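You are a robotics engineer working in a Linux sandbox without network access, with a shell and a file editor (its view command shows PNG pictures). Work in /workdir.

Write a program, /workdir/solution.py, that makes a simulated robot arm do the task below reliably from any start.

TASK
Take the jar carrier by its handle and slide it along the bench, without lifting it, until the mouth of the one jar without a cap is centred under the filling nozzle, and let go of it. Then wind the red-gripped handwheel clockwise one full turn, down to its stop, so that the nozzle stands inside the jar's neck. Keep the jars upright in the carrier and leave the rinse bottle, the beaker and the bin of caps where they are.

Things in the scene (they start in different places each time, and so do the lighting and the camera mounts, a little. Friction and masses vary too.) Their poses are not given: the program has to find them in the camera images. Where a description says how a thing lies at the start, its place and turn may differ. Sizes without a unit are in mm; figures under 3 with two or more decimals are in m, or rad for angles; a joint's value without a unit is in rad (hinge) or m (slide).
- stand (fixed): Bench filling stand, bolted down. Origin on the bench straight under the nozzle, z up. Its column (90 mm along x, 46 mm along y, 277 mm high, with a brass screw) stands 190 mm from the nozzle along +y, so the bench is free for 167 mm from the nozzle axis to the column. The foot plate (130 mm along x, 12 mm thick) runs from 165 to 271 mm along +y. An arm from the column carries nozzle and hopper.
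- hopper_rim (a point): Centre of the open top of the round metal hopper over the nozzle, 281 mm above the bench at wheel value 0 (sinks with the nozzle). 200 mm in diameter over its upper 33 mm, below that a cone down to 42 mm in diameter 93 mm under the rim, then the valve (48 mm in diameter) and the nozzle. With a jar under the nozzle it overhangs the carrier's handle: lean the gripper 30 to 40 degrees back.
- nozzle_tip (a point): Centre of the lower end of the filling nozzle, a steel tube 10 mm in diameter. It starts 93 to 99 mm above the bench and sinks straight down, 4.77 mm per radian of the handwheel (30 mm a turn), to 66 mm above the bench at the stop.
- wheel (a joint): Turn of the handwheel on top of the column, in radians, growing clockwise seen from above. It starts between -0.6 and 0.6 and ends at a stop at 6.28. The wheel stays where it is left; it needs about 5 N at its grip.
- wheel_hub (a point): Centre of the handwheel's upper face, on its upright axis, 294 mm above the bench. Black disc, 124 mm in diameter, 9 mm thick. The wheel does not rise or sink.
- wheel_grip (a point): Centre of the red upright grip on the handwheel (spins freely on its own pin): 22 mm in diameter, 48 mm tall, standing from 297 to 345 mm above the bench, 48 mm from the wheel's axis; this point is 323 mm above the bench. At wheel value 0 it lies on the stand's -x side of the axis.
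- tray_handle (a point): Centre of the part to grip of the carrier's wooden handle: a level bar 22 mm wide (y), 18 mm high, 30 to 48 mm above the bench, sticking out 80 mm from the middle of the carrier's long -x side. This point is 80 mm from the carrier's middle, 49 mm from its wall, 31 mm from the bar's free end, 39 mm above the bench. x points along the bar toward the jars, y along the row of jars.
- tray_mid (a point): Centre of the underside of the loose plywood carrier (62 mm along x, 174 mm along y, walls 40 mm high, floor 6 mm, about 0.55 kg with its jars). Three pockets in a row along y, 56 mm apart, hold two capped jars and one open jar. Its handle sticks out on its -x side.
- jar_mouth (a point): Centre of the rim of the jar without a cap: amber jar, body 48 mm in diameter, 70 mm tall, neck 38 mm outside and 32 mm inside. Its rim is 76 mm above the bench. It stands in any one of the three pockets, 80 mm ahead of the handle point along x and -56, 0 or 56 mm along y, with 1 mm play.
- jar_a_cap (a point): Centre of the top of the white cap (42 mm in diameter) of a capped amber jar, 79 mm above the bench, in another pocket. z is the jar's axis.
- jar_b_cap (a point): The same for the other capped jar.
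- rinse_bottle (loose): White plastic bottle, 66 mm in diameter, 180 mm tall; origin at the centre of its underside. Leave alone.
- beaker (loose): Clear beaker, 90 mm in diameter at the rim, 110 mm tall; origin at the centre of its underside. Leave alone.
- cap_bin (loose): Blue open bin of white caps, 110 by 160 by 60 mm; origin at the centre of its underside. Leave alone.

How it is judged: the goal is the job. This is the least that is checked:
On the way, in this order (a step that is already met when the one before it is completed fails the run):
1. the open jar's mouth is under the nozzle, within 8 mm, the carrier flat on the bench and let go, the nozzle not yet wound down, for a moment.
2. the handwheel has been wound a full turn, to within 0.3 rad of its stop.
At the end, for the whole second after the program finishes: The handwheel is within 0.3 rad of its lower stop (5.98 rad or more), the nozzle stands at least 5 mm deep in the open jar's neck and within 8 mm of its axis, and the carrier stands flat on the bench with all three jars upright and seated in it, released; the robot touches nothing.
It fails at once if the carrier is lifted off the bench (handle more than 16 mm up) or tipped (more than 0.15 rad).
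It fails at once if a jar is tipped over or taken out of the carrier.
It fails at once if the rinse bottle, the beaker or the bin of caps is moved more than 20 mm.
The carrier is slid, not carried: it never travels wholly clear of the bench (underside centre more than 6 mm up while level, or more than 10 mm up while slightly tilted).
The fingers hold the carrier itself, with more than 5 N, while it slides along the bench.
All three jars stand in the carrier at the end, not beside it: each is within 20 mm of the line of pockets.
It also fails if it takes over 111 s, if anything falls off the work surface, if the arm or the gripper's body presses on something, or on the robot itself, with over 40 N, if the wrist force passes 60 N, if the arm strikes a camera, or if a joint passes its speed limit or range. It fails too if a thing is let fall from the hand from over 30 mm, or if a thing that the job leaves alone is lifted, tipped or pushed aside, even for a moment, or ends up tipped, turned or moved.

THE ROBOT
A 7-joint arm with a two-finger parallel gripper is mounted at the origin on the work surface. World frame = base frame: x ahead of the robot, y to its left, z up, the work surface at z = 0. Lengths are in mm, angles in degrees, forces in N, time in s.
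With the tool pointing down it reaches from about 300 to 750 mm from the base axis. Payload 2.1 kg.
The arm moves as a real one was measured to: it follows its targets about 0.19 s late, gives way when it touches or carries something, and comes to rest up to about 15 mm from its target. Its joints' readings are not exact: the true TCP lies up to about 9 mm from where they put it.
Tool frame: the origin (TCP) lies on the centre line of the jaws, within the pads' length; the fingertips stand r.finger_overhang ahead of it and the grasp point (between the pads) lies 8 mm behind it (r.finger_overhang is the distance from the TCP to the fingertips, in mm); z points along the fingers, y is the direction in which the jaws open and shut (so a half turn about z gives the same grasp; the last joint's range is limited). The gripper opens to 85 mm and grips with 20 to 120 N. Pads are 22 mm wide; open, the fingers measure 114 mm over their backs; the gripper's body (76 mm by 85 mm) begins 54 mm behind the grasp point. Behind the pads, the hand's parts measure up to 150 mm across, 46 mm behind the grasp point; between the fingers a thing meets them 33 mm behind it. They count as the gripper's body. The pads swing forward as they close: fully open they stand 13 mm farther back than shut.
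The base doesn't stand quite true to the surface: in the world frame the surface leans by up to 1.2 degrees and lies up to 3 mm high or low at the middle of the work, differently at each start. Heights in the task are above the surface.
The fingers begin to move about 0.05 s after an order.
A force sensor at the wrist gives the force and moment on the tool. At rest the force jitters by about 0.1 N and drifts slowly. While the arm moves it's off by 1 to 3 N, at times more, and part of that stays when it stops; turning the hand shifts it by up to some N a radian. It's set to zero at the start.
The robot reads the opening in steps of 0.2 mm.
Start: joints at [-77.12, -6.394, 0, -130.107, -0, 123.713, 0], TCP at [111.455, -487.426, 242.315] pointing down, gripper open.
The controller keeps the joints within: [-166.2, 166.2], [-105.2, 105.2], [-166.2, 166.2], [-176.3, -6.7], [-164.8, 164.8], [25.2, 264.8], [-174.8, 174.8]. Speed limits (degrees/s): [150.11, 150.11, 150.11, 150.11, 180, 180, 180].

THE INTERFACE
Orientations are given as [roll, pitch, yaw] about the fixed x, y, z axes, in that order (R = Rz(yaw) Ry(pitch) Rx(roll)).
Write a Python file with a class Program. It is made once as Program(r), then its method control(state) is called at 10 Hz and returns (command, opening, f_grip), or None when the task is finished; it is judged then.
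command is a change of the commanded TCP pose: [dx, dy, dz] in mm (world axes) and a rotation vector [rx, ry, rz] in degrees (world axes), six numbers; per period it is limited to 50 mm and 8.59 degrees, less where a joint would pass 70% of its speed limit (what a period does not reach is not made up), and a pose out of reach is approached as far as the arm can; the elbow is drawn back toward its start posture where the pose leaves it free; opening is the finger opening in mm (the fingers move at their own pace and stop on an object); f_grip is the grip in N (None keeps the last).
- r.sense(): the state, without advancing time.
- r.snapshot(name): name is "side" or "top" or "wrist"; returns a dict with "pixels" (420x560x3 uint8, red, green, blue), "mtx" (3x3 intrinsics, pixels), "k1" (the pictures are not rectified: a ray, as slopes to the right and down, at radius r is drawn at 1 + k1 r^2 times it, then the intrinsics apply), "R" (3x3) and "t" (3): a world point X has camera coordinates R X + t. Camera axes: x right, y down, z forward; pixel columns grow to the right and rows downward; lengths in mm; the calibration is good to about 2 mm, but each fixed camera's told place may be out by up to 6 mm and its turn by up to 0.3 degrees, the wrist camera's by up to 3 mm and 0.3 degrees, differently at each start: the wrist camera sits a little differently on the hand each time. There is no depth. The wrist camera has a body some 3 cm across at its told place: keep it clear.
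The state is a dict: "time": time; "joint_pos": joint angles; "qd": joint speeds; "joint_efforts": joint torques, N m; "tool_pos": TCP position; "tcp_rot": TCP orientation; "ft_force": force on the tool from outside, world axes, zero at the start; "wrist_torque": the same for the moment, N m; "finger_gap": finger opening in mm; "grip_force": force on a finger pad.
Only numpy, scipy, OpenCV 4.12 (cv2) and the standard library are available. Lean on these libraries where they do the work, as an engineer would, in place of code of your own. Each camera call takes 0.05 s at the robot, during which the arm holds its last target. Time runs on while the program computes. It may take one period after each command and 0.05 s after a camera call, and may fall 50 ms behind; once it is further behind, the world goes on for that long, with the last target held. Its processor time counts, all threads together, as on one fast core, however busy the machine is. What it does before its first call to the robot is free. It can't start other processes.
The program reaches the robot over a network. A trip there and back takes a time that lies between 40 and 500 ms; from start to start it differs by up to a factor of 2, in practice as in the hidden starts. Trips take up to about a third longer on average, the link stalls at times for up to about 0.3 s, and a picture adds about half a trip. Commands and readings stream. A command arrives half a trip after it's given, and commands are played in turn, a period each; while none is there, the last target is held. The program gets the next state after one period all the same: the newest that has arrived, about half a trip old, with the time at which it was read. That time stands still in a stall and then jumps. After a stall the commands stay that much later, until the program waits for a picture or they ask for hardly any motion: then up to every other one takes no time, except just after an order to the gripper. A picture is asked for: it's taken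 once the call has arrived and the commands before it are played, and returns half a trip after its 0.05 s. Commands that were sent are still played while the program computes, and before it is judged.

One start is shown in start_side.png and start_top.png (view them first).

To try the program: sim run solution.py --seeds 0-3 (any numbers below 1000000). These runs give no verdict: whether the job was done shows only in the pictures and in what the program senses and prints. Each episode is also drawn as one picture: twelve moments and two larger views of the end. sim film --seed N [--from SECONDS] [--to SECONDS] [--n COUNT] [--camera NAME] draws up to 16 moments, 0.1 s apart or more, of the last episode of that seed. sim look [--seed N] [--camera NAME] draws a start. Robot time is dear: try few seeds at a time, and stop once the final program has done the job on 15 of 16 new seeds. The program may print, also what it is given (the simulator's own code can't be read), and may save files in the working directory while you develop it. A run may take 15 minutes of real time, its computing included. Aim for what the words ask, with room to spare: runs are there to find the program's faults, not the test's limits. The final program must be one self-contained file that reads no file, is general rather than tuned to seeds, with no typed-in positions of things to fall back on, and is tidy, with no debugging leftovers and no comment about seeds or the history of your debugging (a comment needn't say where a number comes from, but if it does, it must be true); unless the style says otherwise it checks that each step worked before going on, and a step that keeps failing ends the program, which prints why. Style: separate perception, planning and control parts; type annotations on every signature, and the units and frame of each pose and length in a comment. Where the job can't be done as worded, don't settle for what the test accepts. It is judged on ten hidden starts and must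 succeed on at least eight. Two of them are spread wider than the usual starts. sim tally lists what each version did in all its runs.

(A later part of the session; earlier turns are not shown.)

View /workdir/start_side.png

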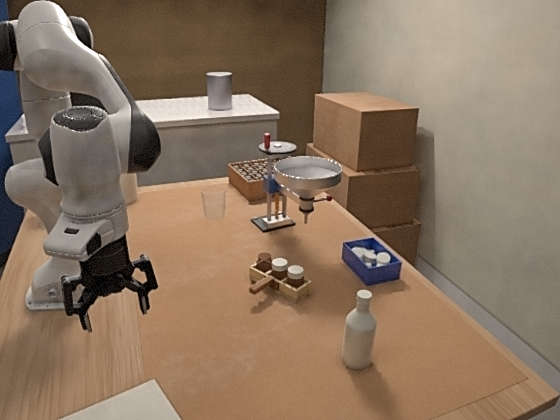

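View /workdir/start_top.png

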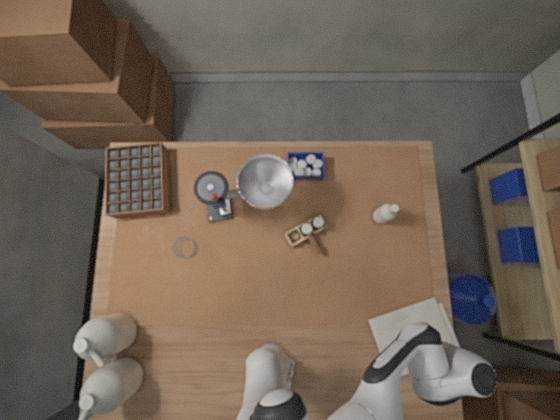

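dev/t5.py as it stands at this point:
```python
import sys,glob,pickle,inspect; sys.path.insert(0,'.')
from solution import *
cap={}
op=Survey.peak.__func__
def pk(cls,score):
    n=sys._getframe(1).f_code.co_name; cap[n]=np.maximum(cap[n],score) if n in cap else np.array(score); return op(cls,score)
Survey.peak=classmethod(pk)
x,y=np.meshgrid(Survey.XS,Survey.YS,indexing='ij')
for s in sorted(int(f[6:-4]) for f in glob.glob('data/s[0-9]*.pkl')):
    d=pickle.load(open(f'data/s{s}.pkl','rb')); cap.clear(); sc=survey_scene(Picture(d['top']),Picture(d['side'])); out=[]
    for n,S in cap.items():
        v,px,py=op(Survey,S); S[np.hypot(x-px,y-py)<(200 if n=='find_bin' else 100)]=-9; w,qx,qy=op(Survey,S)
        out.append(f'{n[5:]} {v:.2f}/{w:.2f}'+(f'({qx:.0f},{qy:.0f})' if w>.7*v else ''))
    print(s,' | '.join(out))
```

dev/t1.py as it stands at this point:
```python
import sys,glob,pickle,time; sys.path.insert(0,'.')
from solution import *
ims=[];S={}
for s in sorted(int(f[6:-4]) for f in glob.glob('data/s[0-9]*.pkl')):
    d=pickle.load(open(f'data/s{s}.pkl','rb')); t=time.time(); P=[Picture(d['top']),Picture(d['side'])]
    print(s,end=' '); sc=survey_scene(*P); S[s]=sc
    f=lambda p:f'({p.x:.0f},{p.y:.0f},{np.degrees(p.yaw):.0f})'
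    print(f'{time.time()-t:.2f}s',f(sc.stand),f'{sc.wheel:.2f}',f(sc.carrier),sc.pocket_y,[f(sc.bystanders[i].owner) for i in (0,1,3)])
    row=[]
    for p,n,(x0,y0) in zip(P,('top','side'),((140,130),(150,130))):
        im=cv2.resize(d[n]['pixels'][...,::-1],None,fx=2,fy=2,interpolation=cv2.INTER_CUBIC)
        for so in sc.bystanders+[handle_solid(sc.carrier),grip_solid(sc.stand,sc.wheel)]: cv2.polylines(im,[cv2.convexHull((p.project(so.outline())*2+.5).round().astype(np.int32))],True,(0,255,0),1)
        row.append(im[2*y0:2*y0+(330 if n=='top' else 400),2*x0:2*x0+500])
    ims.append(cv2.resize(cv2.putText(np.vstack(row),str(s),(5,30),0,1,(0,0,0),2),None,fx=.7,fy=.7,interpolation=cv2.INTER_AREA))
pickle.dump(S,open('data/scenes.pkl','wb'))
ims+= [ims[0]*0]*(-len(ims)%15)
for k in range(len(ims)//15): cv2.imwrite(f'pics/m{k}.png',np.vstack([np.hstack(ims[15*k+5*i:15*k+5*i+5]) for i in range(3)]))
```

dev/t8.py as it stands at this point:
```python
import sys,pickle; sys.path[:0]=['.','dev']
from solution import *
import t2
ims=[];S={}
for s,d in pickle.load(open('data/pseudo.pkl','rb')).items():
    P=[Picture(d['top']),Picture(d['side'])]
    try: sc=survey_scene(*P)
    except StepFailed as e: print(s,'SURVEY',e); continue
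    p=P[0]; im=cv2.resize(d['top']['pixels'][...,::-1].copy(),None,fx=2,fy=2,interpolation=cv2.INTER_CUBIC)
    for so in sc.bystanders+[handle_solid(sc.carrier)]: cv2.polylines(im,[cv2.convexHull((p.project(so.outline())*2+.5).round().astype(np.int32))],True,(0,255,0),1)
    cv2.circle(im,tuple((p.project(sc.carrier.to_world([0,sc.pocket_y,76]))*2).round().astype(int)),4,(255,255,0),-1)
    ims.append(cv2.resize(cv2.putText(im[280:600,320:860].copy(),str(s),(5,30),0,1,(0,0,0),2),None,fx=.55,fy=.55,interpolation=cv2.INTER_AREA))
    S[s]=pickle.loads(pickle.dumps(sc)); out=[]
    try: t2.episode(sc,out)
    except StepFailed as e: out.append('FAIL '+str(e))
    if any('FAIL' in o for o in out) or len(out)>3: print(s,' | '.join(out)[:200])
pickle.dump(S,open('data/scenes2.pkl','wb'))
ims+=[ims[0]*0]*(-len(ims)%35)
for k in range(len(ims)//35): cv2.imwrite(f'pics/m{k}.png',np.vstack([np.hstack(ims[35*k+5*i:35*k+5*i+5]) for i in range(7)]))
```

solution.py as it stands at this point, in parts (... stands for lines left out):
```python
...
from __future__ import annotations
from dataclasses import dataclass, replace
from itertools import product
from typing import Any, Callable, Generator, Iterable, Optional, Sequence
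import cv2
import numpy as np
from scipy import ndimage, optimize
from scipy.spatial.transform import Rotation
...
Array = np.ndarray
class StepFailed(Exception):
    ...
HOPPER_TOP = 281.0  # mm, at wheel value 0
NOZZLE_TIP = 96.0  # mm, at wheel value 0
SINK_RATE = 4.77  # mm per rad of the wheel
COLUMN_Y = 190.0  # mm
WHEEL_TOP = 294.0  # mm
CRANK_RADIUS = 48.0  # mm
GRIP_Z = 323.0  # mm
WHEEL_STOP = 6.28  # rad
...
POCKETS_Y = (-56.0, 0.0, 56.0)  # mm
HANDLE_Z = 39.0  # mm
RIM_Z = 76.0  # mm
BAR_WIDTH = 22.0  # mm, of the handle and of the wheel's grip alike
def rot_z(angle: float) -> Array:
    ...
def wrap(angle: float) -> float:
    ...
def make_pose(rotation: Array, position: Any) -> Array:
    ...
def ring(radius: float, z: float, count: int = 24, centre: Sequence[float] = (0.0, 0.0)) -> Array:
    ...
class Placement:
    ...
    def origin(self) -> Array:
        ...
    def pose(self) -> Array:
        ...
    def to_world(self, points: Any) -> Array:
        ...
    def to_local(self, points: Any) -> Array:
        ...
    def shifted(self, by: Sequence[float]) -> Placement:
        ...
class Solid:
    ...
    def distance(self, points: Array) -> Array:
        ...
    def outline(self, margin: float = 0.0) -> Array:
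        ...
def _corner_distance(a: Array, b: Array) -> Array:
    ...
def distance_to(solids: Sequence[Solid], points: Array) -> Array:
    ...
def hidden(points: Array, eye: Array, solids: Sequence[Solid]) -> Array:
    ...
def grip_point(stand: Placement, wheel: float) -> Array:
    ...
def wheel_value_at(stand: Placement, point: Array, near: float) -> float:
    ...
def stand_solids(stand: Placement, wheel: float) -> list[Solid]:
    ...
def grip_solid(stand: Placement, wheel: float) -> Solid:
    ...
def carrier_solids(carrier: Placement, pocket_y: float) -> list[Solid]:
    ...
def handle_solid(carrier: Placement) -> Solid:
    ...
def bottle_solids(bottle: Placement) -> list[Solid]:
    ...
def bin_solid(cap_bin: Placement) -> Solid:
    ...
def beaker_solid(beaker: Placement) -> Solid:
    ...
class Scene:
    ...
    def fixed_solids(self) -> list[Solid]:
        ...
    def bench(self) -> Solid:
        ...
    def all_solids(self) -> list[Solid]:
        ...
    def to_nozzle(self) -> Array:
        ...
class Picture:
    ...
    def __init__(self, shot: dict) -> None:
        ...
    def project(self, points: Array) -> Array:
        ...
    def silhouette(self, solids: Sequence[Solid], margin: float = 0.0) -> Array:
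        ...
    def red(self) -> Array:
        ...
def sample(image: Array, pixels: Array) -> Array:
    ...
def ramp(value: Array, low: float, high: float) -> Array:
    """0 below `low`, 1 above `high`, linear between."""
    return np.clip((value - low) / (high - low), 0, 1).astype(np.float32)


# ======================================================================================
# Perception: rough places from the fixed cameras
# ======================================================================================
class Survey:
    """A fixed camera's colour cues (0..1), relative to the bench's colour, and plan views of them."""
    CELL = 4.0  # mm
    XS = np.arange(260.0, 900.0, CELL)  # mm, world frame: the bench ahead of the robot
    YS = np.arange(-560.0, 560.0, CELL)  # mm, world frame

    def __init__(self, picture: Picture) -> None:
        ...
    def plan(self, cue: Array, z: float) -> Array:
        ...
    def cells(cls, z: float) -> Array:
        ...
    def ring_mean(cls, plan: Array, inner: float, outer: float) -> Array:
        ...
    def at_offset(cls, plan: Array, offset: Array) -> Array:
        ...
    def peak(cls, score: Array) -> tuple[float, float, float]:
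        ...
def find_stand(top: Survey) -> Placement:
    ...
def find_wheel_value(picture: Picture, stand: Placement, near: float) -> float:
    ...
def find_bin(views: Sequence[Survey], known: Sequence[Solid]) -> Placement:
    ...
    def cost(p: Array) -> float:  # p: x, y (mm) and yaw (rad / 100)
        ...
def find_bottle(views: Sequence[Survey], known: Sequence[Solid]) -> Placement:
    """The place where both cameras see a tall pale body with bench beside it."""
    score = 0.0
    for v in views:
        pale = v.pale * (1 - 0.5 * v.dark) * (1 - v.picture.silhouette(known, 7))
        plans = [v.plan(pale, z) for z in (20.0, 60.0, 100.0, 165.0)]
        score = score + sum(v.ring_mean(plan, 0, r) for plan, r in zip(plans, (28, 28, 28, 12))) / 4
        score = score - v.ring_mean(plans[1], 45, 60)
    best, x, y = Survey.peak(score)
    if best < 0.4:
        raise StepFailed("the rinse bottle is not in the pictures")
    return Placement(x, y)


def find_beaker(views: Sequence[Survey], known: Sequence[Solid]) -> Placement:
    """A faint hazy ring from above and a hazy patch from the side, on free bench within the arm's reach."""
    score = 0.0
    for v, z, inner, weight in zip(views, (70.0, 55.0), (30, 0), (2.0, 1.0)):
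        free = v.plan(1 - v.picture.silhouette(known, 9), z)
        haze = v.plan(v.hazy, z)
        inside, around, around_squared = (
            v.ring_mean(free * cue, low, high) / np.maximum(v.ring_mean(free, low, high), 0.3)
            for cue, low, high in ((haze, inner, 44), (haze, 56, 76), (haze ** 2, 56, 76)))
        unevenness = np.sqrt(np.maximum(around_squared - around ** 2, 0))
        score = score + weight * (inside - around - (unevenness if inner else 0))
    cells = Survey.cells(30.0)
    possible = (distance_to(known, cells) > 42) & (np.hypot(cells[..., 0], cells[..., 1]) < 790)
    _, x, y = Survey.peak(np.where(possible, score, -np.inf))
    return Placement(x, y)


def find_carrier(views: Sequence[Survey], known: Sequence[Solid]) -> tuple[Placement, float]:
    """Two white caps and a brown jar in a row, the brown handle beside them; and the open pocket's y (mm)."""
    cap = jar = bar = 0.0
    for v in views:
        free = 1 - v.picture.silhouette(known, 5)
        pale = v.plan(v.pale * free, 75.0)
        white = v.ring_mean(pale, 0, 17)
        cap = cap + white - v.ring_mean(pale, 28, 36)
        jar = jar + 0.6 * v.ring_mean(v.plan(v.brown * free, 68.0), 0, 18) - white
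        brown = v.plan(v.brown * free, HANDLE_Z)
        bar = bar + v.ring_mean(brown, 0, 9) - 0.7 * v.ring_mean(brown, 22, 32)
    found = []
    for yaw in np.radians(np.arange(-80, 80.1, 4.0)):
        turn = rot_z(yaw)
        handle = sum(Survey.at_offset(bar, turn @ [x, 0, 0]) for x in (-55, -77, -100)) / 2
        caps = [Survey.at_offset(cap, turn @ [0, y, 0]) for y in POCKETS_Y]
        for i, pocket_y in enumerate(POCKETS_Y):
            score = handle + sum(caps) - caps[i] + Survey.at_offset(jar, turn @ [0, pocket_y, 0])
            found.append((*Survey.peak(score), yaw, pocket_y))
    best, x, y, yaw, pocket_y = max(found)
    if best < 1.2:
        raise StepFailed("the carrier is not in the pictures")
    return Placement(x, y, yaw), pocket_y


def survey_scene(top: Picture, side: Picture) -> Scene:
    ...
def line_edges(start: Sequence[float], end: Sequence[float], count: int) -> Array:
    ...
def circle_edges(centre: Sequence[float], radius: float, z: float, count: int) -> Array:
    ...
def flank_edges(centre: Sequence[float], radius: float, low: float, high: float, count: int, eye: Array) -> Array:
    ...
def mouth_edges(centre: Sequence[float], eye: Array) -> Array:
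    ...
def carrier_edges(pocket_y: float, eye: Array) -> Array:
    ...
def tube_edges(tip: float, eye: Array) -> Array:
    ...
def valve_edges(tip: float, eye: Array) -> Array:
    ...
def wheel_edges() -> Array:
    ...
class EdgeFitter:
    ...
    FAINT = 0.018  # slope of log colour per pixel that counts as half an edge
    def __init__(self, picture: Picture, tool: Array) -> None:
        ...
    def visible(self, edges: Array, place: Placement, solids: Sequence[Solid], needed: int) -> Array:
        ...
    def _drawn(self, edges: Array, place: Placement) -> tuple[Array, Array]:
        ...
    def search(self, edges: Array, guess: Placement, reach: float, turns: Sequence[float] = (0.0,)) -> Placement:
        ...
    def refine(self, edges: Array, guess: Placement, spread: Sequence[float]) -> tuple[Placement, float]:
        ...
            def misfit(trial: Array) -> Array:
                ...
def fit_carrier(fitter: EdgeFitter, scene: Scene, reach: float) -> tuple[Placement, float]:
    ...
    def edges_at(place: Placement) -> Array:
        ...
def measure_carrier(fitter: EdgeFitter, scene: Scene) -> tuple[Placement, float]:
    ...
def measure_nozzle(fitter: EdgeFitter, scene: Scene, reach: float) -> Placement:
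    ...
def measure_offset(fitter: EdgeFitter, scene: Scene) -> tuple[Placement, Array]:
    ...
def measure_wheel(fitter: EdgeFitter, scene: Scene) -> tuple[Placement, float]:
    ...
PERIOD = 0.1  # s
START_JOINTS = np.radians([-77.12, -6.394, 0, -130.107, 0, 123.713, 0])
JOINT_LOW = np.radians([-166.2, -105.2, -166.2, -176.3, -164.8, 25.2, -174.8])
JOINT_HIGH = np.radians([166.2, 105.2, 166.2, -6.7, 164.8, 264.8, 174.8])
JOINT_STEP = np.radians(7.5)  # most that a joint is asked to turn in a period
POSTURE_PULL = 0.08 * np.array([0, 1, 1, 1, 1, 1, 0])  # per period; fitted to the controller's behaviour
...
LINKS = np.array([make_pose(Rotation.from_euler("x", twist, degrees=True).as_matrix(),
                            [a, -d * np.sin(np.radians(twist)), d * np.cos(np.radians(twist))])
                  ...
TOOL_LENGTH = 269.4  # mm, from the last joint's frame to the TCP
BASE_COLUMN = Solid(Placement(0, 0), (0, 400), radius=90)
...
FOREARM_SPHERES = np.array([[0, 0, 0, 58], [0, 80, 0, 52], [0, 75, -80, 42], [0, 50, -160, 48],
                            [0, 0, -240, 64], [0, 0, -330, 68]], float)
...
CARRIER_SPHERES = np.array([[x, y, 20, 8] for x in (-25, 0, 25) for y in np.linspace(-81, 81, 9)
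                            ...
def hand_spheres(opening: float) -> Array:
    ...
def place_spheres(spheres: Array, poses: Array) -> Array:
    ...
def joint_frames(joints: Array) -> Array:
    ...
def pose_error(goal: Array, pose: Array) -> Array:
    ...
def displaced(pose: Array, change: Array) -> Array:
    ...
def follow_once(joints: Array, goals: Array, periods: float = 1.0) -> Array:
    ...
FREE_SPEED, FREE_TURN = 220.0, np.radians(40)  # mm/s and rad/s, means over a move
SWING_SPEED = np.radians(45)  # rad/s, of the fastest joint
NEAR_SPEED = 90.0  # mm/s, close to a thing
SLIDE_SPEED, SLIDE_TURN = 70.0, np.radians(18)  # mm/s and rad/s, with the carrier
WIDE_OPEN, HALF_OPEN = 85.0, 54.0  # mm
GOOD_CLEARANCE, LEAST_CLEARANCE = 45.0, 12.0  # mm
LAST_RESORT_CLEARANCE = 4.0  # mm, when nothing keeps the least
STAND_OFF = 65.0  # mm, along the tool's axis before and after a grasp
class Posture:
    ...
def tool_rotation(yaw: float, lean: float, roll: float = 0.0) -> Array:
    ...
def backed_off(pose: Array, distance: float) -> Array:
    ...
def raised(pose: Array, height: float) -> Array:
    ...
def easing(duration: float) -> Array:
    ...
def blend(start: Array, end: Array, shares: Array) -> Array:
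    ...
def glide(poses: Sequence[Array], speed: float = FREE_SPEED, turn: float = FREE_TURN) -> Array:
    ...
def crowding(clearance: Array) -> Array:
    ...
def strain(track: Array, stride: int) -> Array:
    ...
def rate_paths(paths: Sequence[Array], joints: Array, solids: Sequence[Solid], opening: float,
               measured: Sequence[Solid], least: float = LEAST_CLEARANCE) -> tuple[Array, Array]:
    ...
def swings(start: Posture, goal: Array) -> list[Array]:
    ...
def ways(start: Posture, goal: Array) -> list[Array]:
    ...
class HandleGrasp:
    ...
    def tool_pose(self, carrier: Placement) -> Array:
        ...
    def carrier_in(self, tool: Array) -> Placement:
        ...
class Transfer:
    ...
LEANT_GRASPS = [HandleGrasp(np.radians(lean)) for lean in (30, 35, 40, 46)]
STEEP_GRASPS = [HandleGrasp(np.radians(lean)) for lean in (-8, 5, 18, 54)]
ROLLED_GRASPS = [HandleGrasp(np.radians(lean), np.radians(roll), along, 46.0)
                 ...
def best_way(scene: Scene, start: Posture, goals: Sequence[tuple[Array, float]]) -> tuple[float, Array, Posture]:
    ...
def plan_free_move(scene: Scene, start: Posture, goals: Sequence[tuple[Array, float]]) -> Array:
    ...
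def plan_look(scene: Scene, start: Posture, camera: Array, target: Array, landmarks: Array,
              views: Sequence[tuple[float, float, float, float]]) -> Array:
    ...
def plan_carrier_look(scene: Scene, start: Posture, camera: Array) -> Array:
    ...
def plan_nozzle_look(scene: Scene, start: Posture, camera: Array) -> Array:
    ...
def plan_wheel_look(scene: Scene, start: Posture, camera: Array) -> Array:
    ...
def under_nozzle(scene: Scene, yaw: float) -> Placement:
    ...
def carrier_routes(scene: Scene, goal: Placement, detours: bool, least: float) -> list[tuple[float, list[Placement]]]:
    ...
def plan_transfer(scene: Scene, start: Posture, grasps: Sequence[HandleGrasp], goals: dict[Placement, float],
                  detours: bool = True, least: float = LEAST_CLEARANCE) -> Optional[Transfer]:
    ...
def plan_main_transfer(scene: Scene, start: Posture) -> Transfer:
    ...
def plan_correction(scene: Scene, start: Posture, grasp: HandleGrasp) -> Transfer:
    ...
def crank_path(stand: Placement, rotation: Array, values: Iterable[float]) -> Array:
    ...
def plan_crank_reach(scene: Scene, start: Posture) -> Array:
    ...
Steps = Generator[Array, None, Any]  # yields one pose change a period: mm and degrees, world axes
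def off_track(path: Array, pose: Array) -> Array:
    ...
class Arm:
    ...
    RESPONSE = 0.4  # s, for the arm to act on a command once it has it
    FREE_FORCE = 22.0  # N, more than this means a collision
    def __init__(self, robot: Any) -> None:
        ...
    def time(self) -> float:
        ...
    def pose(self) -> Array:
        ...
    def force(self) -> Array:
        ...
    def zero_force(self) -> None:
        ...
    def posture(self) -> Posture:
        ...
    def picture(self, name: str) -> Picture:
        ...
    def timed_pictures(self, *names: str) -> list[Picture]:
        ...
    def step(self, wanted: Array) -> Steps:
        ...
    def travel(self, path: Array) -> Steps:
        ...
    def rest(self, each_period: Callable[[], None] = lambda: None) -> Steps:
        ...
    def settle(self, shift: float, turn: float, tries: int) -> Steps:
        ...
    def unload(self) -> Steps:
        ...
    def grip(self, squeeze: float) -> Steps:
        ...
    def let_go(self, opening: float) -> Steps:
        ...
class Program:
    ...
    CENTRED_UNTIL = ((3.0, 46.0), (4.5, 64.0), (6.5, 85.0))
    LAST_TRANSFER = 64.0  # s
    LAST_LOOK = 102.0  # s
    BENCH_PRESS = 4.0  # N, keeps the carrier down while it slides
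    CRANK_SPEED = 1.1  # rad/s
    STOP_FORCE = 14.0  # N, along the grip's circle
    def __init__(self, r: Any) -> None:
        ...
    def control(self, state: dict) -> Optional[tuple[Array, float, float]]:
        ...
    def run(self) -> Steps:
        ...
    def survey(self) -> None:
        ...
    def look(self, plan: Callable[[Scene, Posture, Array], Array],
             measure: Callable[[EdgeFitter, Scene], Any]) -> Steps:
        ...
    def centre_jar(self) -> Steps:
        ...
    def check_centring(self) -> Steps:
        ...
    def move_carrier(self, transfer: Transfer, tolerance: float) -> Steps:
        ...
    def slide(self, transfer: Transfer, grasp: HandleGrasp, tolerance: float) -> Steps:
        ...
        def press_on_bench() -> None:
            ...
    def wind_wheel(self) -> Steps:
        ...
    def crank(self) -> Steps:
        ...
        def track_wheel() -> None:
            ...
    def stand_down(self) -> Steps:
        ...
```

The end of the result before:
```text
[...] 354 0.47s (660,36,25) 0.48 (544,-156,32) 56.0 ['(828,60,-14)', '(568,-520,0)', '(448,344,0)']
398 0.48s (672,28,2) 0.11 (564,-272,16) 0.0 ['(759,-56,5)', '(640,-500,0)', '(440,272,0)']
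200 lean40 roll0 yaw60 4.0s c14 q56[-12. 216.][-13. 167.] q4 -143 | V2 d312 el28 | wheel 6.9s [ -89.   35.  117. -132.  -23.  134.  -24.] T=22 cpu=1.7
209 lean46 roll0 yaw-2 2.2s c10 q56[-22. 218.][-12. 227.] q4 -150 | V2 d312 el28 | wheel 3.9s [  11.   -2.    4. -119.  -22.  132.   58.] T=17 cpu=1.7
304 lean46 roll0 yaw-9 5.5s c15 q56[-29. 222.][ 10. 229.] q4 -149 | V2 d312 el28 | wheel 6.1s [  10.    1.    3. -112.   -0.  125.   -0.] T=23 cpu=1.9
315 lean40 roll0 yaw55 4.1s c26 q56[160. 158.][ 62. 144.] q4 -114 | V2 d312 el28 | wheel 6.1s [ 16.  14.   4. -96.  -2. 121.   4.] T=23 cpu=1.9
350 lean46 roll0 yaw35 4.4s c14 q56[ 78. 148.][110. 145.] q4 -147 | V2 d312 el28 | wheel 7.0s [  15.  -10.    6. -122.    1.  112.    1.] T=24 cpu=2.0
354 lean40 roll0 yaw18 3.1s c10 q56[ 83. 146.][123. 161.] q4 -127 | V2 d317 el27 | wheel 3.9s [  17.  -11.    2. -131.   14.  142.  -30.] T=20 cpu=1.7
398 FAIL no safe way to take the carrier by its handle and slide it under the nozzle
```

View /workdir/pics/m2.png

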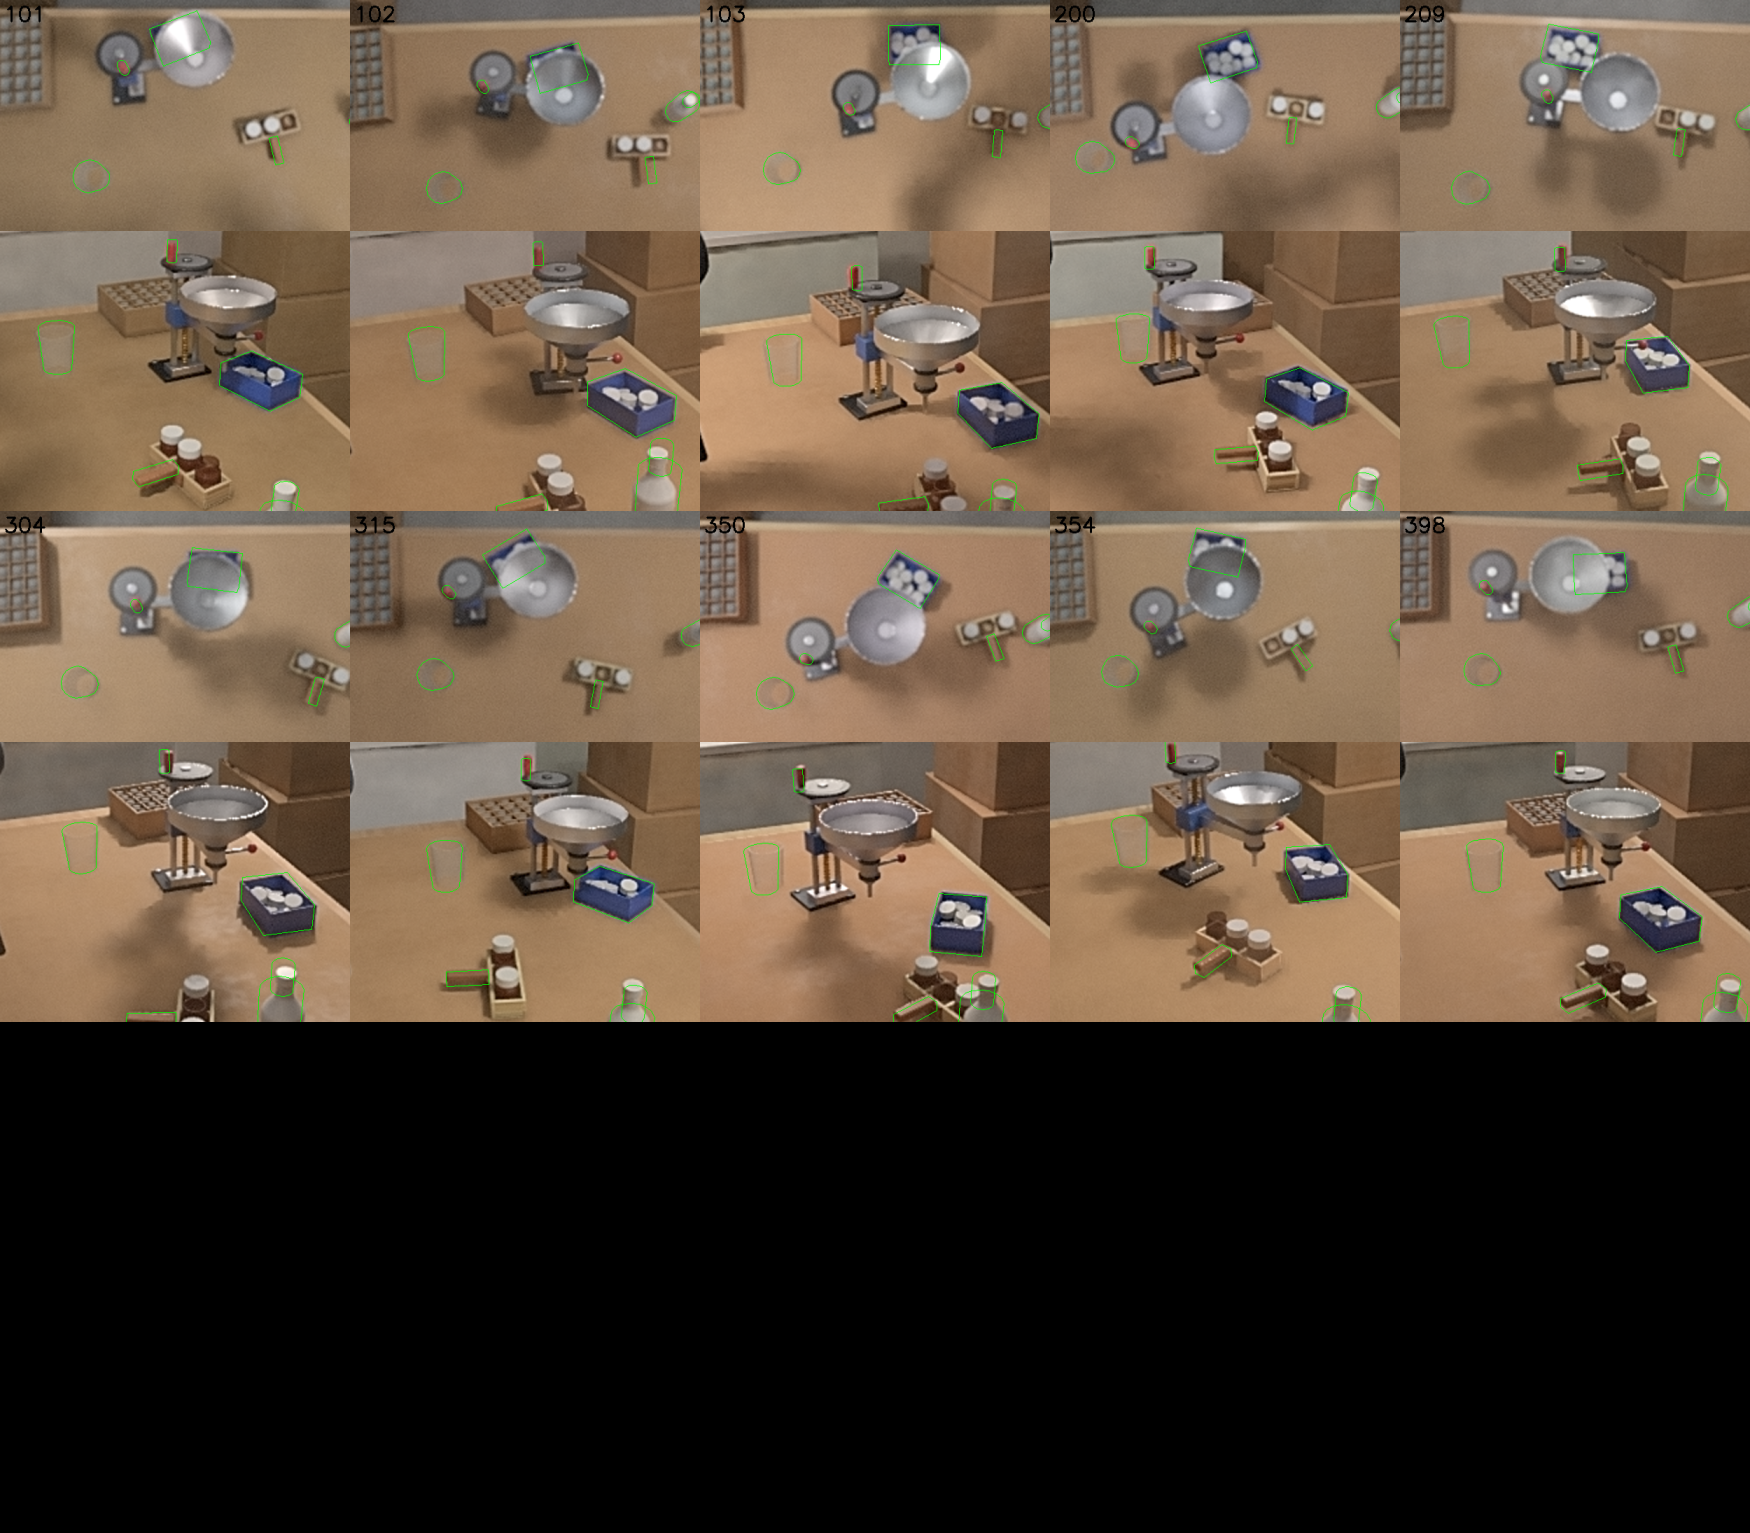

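```bash
cd /workdir && cat > dev/t9.py <<'E'
import sys,glob,pickle; sys.path.insert(0,'.')
from solution import *
x,y=np.meshgrid(Survey.XS,Survey.YS,indexing='ij'); SC=pickle.load(open('data/scenes.pkl','rb')); R={}
for s,sc in SC.items():
    d=pickle.load(open(f'data/s{s}.pkl','rb')); views=[Survey(Picture(d[n])) for n in ('top','side')]
    known=stand_solids(sc.stand,sc.wheel)+[grip_solid(sc.stand,sc.wheel),sc.bystanders[0]]; M=[];A=[]
    for v in views:
        pale = v.pale * (1 - 0.5 * v.dark) * (1 - v.picture.silhouette(known, 7))
        plans = [v.plan(pale, z) for z in (20.0, 60.0, 100.0, 165.0)]
        M.append([v.ring_mean(plan, 0, r) for plan, r in zip(plans, (28, 28, 28, 12))]); A.append(v.ring_mean(plans[1], 45, 60))
    M=np.array(M);A=np.array(A); b=sc.bystanders[1].owner
    V={'old':M.mean(1).sum(0)-A.sum(0),'minv':M.min(1).sum(0)-A.sum(0),'minall':2*M.min((0,1))-A.sum(0),'mix':M.mean(1).sum(0)+2*M.min((0,1))-A.sum(0),'mix2':M.mean(1).sum(0)+2*M.min((0,1))-2*A.sum(0),'mix3':2*M[:,:3].min((0,1))+M.mean(1).sum(0)-2*A.sum(0)}
    for k,S in V.items():
        far=np.hypot(x-b.x,y-b.y)>70; v,px,py=Survey.peak(np.where(far,-9,S)); R.setdefault(k,[]).append((v,S[far].max(),v-S[far].max(),np.hypot(px-b.x,py-b.y)))
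for k,r in R.items(): r=np.array(r); print(k,'true min %.2f false max %.2f margin min %.2f mean %.2f shift max %.0f'%(r[:,0].min(),r[:,1].max(),r[:,2].min(),r[:,2].mean(),r[:,3].max()))
E
OMP_NUM_THREADS=1 python3 dev/t9.py
```

```text
old true min 0.94 false max 1.04 margin min 0.05 mean 0.36 shift max 0
minv true min 0.59 false max 0.76 margin min -0.04 mean 0.43 shift max 20
minall true min -0.23 false max 0.22 margin min -0.35 mean 0.43 shift max 70
mix true min 0.94 false max 1.70 margin min 0.18 mean 1.20 shift max 9
mix2 true min 0.59 false max 1.05 margin min -0.14 mean 0.92 shift max 9
mix3 true min 0.59 false max 1.72 margin min -0.62 mean 0.69 shift max 9
```

```bash
cd /workdir && cat > dev/t9.py <<'E'
import sys,glob,pickle; sys.path.insert(0,'.')
from solution import *
x,y=np.meshgrid(Survey.XS,Survey.YS,indexing='ij'); SC=pickle.load(open('data/scenes.pkl','rb')); R={}
for s,sc in SC.items():
    d=pickle.load(open(f'data/s{s}.pkl','rb')); views=[Survey(Picture(d[n])) for n in ('top','side')]
    known=stand_solids(sc.stand,sc.wheel)+[grip_solid(sc.stand,sc.wheel),sc.bystanders[0]]; M=[];A=[]
    for v in views:
        pale = v.pale * (1 - 0.5 * v.dark) * (1 - v.picture.silhouette(known, 7))
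        plans = [v.plan(pale, z) for z in (20.0, 60.0, 100.0, 165.0)]
        M.append([v.ring_mean(plan, 0, r) for plan, r in zip(plans, (28, 28, 28, 12))]); A.append(v.ring_mean(plans[1], 45, 60))
    M=np.array(M);A=np.array(A); b=sc.bystanders[1].owner
    i,j=np.argmin(abs(Survey.XS-b.x)),np.argmin(abs(Survey.YS-b.y))
    old=M.mean(1).sum(0)-A.sum(0); far=np.hypot(x-b.x,y-b.y)>70
    V={'old':old,'mix':old+2*M.min((0,1)),'sq':(M**2).mean(1).sum(0)-A.sum(0),'sq+min':(M**2).mean(1).sum(0)-A.sum(0)+M.min(1).sum(0),'old+minv':old+M.min(1).sum(0),'prod':2*M.prod(0).mean(0)-A.sum(0)/2,'prod1':2*M.prod(0).mean(0)-A.sum(0),'prodm':2*M.prod(0).mean(0)*(1-A).prod(0)}
    for k,S in V.items():
        v,px,py=Survey.peak(np.where(far,-9,S)); R.setdefault(k,[]).append((v,S[far].max(),v/S[far].max(),np.hypot(px-b.x,py-b.y),s))
    if old[i,j]<1.1: print(s,M[:,:,i,j].round(2).tolist(),A[:,i,j].round(2),Survey.peak(np.where(far,V['prodm'],-9)))
for k,r in R.items(): r=np.array(r); print(k,'true min %.2f false max %.2f ratio lowest'%(r[:,0].min(),r[:,1].max()),np.sort(r[:,2])[:5].round(2),r[np.argsort(r[:,2])[:3],4],'shift',r[:,3].max().round())
E
OMP_NUM_THREADS=1 python3 dev/t9.py
```

```text
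9 [[0.9399999976158142, 0.9900000095367432, 1.0, 1.0], [0.009999999776482582, 0.18000000715255737, 0.9800000190734863, 0.9200000166893005]] [0.22 0.23] (0.3194443881511688, 480.0, -368.0)
22 [[0.9599999785423279, 0.9900000095367432, 0.9900000095367432, 1.0], [0.05999999865889549, 0.15000000596046448, 0.9700000286102295, 0.6399999856948853]] [0.23 0.2 ] (0.39845114946365356, 752.0, 536.0)
23 [[0.8100000023841858, 0.9700000286102295, 1.0, 1.0], [0.1599999964237213, 0.28999999165534973, 0.8799999952316284, 0.3499999940395355]] [0.19 0.21] (0.45013803243637085, 516.0, -384.0)
41 [[0.8199999928474426, 0.9800000190734863, 1.0, 1.0], [0.07999999821186066, 0.20000000298023224, 0.7400000095367432, 0.47999998927116394]] [0.05 0.18] (0.47878217697143555, 884.0, -520.0)
209 [[0.949999988079071, 1.0, 1.0, 1.0], [0.1899999976158142, 0.28999999165534973, 0.7400000095367432, 0.38999998569488525]] [0.2  0.19] (0.47519269585609436, 884.0, -316.0)
350 [[0.9399999976158142, 0.9800000190734863, 0.9800000190734863, 1.0], [0.0, 0.07999999821186066, 0.9300000071525574, 0.6200000047683716]] [0.21 0.2 ] (0.37912607192993164, 628.0, -368.0)
354 [[0.7799999713897705, 0.949999988079071, 1.0, 0.9900000095367432], [0.0, 0.03999999910593033, 0.800000011920929, 0.15000000596046448]] [0.04 0.2 ] (0.2310735583305359, 788.0, 544.0)
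old true min 0.94 false max 1.04 ratio lowest [1.06 1.13 1.16 1.16 1.22] [23. 41.  3.] shift 0.0
mix true min 0.94 false max 1.70 ratio lowest [1.2  1.24 1.28 1.3  1.3 ] [  3. 354. 304.] shift 9.0
sq true min 0.76 false max 0.78 ratio lowest [1.17 1.18 1.27 1.38 1.4 ] [ 41.  23. 209.] shift 6.0
sq+min true min 1.66 false max 1.68 ratio lowest [1.15 1.28 1.3  1.31 1.36] [ 41.  23. 354.] shift 9.0
old+minv true min 1.78 false max 1.84 ratio lowest [1.13 1.17 1.17 1.19 1.3 ] [ 41. 354.   3.] shift 12.0
prod true min 0.67 false max 0.75 ratio lowest [1.34 1.38 1.42 1.43 1.58] [209.   3.  22.] shift 20.0
prod1 true min 0.44 false max 0.51 ratio lowest [1.   1.12 1.32 1.46 1.67] [209.  41.  23.] shift 20.0
prodm true min 0.53 false max 0.55 ratio lowest [1.16 1.24 1.29 1.32 1.41] [209.  41.   3.] shift 20.0
```

```bash
cd /workdir && sed -i 's/pale = v.pale \* (1 - 0.5 \* v.dark)/pale = v.hazy * (1-v.blue) * (1 - 0.5 * v.dark)/' dev/t9.py && OMP_NUM_THREADS=1 python3 dev/t9.py | cut -c1-200 | tail -9;  sed -i 's/v.hazy \* (1-v.blue) \* (1 - 0.5 \* v.dark)/ramp(v.hazy,.35,.8) * (1 - 0.5 * v.dark)/' dev/t9.py && OMP_NUM_THREADS=1 python3 dev/t9.py | cut -c1-200 | tail -9
```

```text
398 [[0.9900000095367432, 1.0, 1.0, 1.0], [0.8100000023841858, 0.8600000143051147, 1.0, 0.9900000095367432]] [0.46 0.48] (0.5645259022712708, 652.0, 532.0)
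old true min 0.80 false max 1.12 ratio lowest [0.77 0.81 0.92 0.95 0.95] [304.   3.  61.] shift 18.0
mix true min 1.84 false max 2.17 ratio lowest [1.21 1.26 1.27 1.37 1.38] [ 23. 354.  42.] shift 13.0
sq true min 0.66 false max 0.93 ratio lowest [0.78 0.86 1.02 1.03 1.04] [304.   3.  61.] shift 9.0
sq+min true min 2.19 false max 2.31 ratio lowest [1.3  1.3  1.32 1.39 1.4 ] [304.   8.   3.] shift 8.0
old+minv true min 2.36 false max 2.46 ratio lowest [1.22 1.24 1.25 1.25 1.25] [  8. 304.  42.] shift 9.0
prod true min 1.02 false max 1.12 ratio lowest [1.27 1.32 1.35 1.43 1.46] [304.   3.   8.] shift 12.0
prod1 true min 0.60 false max 0.73 ratio lowest [0.93 1.02 1.35 1.42 1.43] [304.   3. 209.] shift 9.0
prodm true min 0.39 false max 0.69 ratio lowest [0.64 0.71 0.79 0.8  0.85] [304.   3.  42.] shift 32.0
350 [[0.9900000095367432, 1.0, 1.0, 1.0], [0.4099999964237213, 0.5699999928474426, 0.9700000286102295, 0.8899999856948853]] [0.3  0.31] (0.36569032073020935, 624.0, -364.0)
old true min 0.98 false max 1.18 ratio lowest [0.92 1.04 1.09 1.1  1.13] [304.   3.  61.] shift 12.0
mix true min 1.91 false max 2.24 ratio lowest [1.35 1.37 1.44 1.45 1.48] [ 23. 354.  30.] shift 11.0
sq true min 0.86 false max 0.99 ratio lowest [0.96 1.15 1.16 1.26 1.28] [304.   3.  61.] shift 9.0
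sq+min true min 2.34 false max 2.37 ratio lowest [1.36 1.37 1.41 1.44 1.49] [304.   8.  30.] shift 11.0
old+minv true min 2.50 false max 2.53 ratio lowest [1.29 1.29 1.3  1.33 1.34] [  8.  30. 304.] shift 11.0
prod true min 1.12 false max 1.14 ratio lowest [1.35 1.43 1.45 1.49 1.56] [304.   8.  30.] shift 12.0
prod1 true min 0.79 false max 0.76 ratio lowest [1.18 1.4  1.62 1.68 1.71] [304.   3.  29.] shift 9.0
prodm true min 0.54 false max 0.72 ratio lowest [0.87 1.04 1.14 1.16 1.16] [304.   3.  42.] shift 12.0
```

```bash
cd /workdir && python3 - <<'E'
s=open('solution.py').read()
def rep(a,b):
    global s
    assert s.count(a)==1,a; s=s.replace(a,b)
rep('''    """The place where both cameras see a tall pale body with bench beside it."""
    score = 0.0
    for v in views:
        pale = v.pale * (1 - 0.5 * v.dark) * (1 - v.picture.silhouette(known, 7))
        plans = [v.plan(pale, z) for z in (20.0, 60.0, 100.0, 165.0)]
        score = score + sum(v.ring_mean(plan, 0, r) for plan, r in zip(plans, (28, 28, 28, 12))) / 4
        score = score - v.ring_mean(plans[1], 45, 60)
    best, x, y = Survey.peak(score)
    if best < 0.4:
''','''    """The place where both cameras see a pale body at the same heights, with bench beside it."""
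    in_both, beside = 1.0, 0.0
    for v in views:
        pale = ramp(v.hazy, 0.35, 0.8) * (1 - 0.5 * v.dark) * (1 - v.picture.silhouette(known, 7))
        plans = [v.plan(pale, z) for z in (20.0, 60.0, 100.0, 165.0)]
        in_both = in_both * np.array([v.ring_mean(plan, 0, r) for plan, r in zip(plans, (28, 28, 28, 12))])
        beside = beside + v.ring_mean(plans[1], 45, 60)
    best, x, y = Survey.peak(in_both.mean(0) - beside / 4)
    if best < 0.25:
''')
rep('''    YS = np.arange(-560.0, 560.0, CELL)  # mm, world frame
''','''    YS = np.arange(-560.0, 560.0, CELL)  # mm, world frame
    IN_REACH = np.hypot(XS[:, None], YS) < 820.0  # mm from the base axis
''')
rep('''    cells = Survey.cells(30.0)
    possible = (distance_to(known, cells) > 42) & (np.hypot(cells[..., 0], cells[..., 1]) < 790)
''','''    possible = Survey.IN_REACH & (distance_to(known, Survey.cells(30.0)) > 42)
''')
rep('''found.append((*Survey.peak(score), yaw, pocket_y))''','''found.append((*Survey.peak(score * Survey.IN_REACH), yaw, pocket_y))''')
s=s.replace('< 820.0  # mm from','< 800.0  # mm from')
open('solution.py','w').write(s)
E
OMP_NUM_THREADS=1 python3 dev/t5.py | cut -d'|' -f1,3-;  OMP_NUM_THREADS=1 python3 dev/t1.py >/dev/null; OMP_NUM_THREADS=1 python3 dev/t2.py | grep FAIL; OMP_NUM_THREADS=1 python3 dev/t8.py | cut -c1-150
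python3 - <<'E'
import sys,pickle; sys.path.insert(0,'.')
from solution import *
ims=[]
for s,sc in pickle.load(open('data/scenes.pkl','rb')).items():
    d=pickle.load(open(f'data/s{s}.pkl','rb')); row=[]
    for n in ('top','side'):
        p=Picture(d[n]); im=cv2.resize(d[n]['pixels'][...,::-1].copy(),None,fx=2,fy=2,interpolation=cv2.INTER_CUBIC)
        for so in sc.bystanders[1:3]: cv2.polylines(im,[cv2.convexHull((p.project(so.outline())*2+.5).round().astype(np.int32))],True,(0,255,0),1)
        c=(p.project(sc.bystanders[1].owner.to_world([0,0,90]))*2).astype(int); row.append(im[c[1]-100:c[1]+100,c[0]-45:c[0]+45])
    ims.append(cv2.putText(np.hstack(row),str(s),(0,15),0,.5,(0,0,0)))
cv2.imwrite('pics/m3.png',np.vstack([np.hstack(ims[i:i+8]) for i in range(0,40,8)]))
E
```

View /workdir/pics/m3.png

```text
0 stand 3.49/2.04 | bottle 0.74/0.28 | carrier 4.52/2.02 | beaker 0.50/0.12
1 stand 3.74/2.24 | bottle 0.72/0.37 | carrier 3.84/1.40 | beaker 0.80/0.15
2 stand 3.38/2.69(700,-8) | bottle 0.80/0.29 | carrier 4.40/2.16 | beaker 0.64/0.18
3 stand 3.28/2.27 | bottle 0.70/0.47 | carrier 4.36/2.16 | beaker 0.92/0.24
4 stand 3.33/2.40(804,-96) | bottle 0.80/0.47 | carrier 4.38/1.78 | beaker 1.42/0.20
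6 stand 3.47/2.06 | bottle 0.80/0.48 | carrier 4.71/2.16 | beaker 1.19/0.19
8 stand 3.72/2.30 | bottle 0.81/0.57 | carrier 3.51/1.68 | beaker 1.28/0.14
9 stand 3.62/2.68(692,20) | bottle 0.67/0.18 | carrier 4.29/1.76 | beaker 0.55/0.14
12 stand 3.64/2.15 | bottle 0.81/0.29 | carrier 3.56/1.52 | beaker 1.30/0.20
16 stand 3.58/2.35 | bottle 0.82/0.45 | carrier 3.44/1.96 | beaker 1.34/0.17
18 stand 3.76/2.27 | bottle 0.81/0.27 | carrier 5.25/2.10 | beaker 1.04/0.30
22 stand 3.68/2.37 | bottle 0.70/0.44 | carrier 3.45/1.23 | beaker 0.93/0.26
23 stand 3.41/2.52(804,8) | bottle 0.73/0.45 | carrier 4.12/2.17 | beaker 1.30/0.20
24 stand 3.80/2.30 | bottle 0.68/0.28 | carrier 2.71/1.46 | beaker 0.35/0.26(280,556)
29 stand 3.39/2.35 | bottle 0.80/0.51 | carrier 4.87/2.16 | beaker 0.80/0.21
30 stand 3.57/1.99 | bottle 0.80/0.55 | carrier 4.46/1.92 | beaker 1.55/0.26
31 stand 3.55/2.54(804,24) | bottle 0.80/0.51 | carrier 3.63/1.71 | beaker 1.42/0.23
33 stand 3.91/2.69 | bottle 0.76/0.41 | carrier 4.22/1.85 | beaker 0.75/0.15
35 stand 2.98/2.15(468,-112) | bottle 0.81/0.47 | carrier 3.83/1.58 | beaker 1.31/0.19
41 stand 3.27/2.52(796,108) | bottle 0.79/0.43 | carrier 4.61/2.00 | beaker 1.40/0.32
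42 stand 3.53/2.31 | bottle 0.79/0.50 | carrier 4.22/1.50 | beaker 1.30/0.31
46 stand 3.39/2.26 | bottle 0.81/0.40 | carrier 3.01/1.73 | beaker 0.97/0.32
47 stand 3.28/2.00 | bottle 0.69/0.42 | carrier 3.85/2.04 | beaker 0.70/0.22
48 stand 3.79/2.30 | bottle 0.78/0.36 | carrier 3.58/1.62 | beaker 0.69/0.25
50 stand 3.86/2.46 | bottle 0.84/0.48 | carrier 4.43/1.73 | beaker 1.44/0.25
54 stand 3.18/2.54(800,-92) | bottle 0.77/0.42 | carrier 4.82/1.89 | beaker 1.05/0.11
61 stand 3.74/2.30 | bottle 0.75/0.29 | carrier 5.01/2.10 | beaker 0.80/0.17
65 stand 3.79/2.28 | bottle 0.80/0.47 | carrier 3.21/1.53 | beaker 1.69/0.21
67 stand 3.74/2.49 | bottle 0.80/0.27 | carrier 4.39/2.16 | beaker 0.62/0.16
100 stand 3.41/2.12 | bottle 0.76/0.32 | carrier 4.95/2.02 | beaker 0.77/0.17
101 stand 3.66/2.96(804,32) | bottle 0.82/0.45 | carrier 4.05/1.72 | beaker 1.50/0.27
102 stand 3.49/2.19 | bottle 0.78/0.40 | carrier 2.78/1.58 | beaker 1.25/0.51
103 stand 3.55/2.55(712,-68) | bottle 0.76/0.29 | carrier 5.27/2.36 | beaker 0.86/0.12
200 stand 3.60/2.40 | bottle 0.80/0.51 | carrier 4.09/1.80 | beaker 1.23/0.19
209 stand 2.94/2.12(820,48) | bottle 0.80/0.47 | carrier 4.01/1.79 | beaker 1.08/0.63
304 stand 3.30/2.14 | bottle 0.61/0.45(656,532) | carrier 4.72/2.11 | beaker 0.52/0.29
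315 stand 3.49/2.16 | bottle 0.81/0.43 | carrier 3.90/2.12 | beaker 1.26/0.24
350 stand 3.41/2.20 | bottle 0.56/0.28 | carrier 3.25/1.78 | beaker 0.50/0.17
354 stand 3.40/2.19 | bottle 0.61/0.31 | carrier 3.82/1.86 | beaker 1.06/0.22
398 stand 3.19/2.18 | bottle 0.77/0.39 | carrier 4.43/2.23 | beaker 0.69/0.22
16 FAIL no safe way to take the carrier by its handle and slide it under the nozzle
398 FAIL no safe way to take the carrier by its handle and slide it under the nozzle
313 lean46 roll0 yaw21 5.7s c32 q56[121. 149.][146. 152.] q4 -144 | V2 d312 el28 | REPLANNED | wheel 5.4s [  20.   -7.    6. -122.    0.  127.    1.] 
349 lean-8 roll30 yaw30 3.5s c41 q56[ 22. 120.][  3. 109.] q4 -107 | lean46 roll0 yaw45 1.8s c6 q56[ 82. 137.][ 78. 135.] q4 -151 | V2 d312 el28 | whe
374 lean5 roll0 yaw32 3.1s c23 q56[ -1. 166.][  3. 151.] q4 -125 | lean46 roll0 yaw47 2.3s c8 q56[ 77. 142.][ 77. 143.] q4 -131 | V2 d312 el28 | wheel
381 lean5 roll0 yaw3 2.2s c30 q56[ -1. 167.][  0. 161.] q4 -141 | lean46 roll0 yaw14 1.9s c20 q56[142. 150.][120. 152.] q4 -126 | V2 d312 el28 | wheel
392 lean5 roll0 yaw18 2.1s c22 q56[  1. 166.][  2. 161.] q4 -141 | lean40 roll0 yaw49 2.0s c11 q56[124. 155.][ 91. 149.] q4 -133 | V2 d312 el28 | whee
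396 lean46 roll0 yaw-2 5.1s c31 q56[ 64. 138.][148. 158.] q4 -127 | V2 d317 el27 | REPLANNED | wheel 3.7s [   4.    7.    2. -107.   21.  131.  -55.] 
398 FAIL no safe way to take the carrier by its handle and slide it under the nozzle
```

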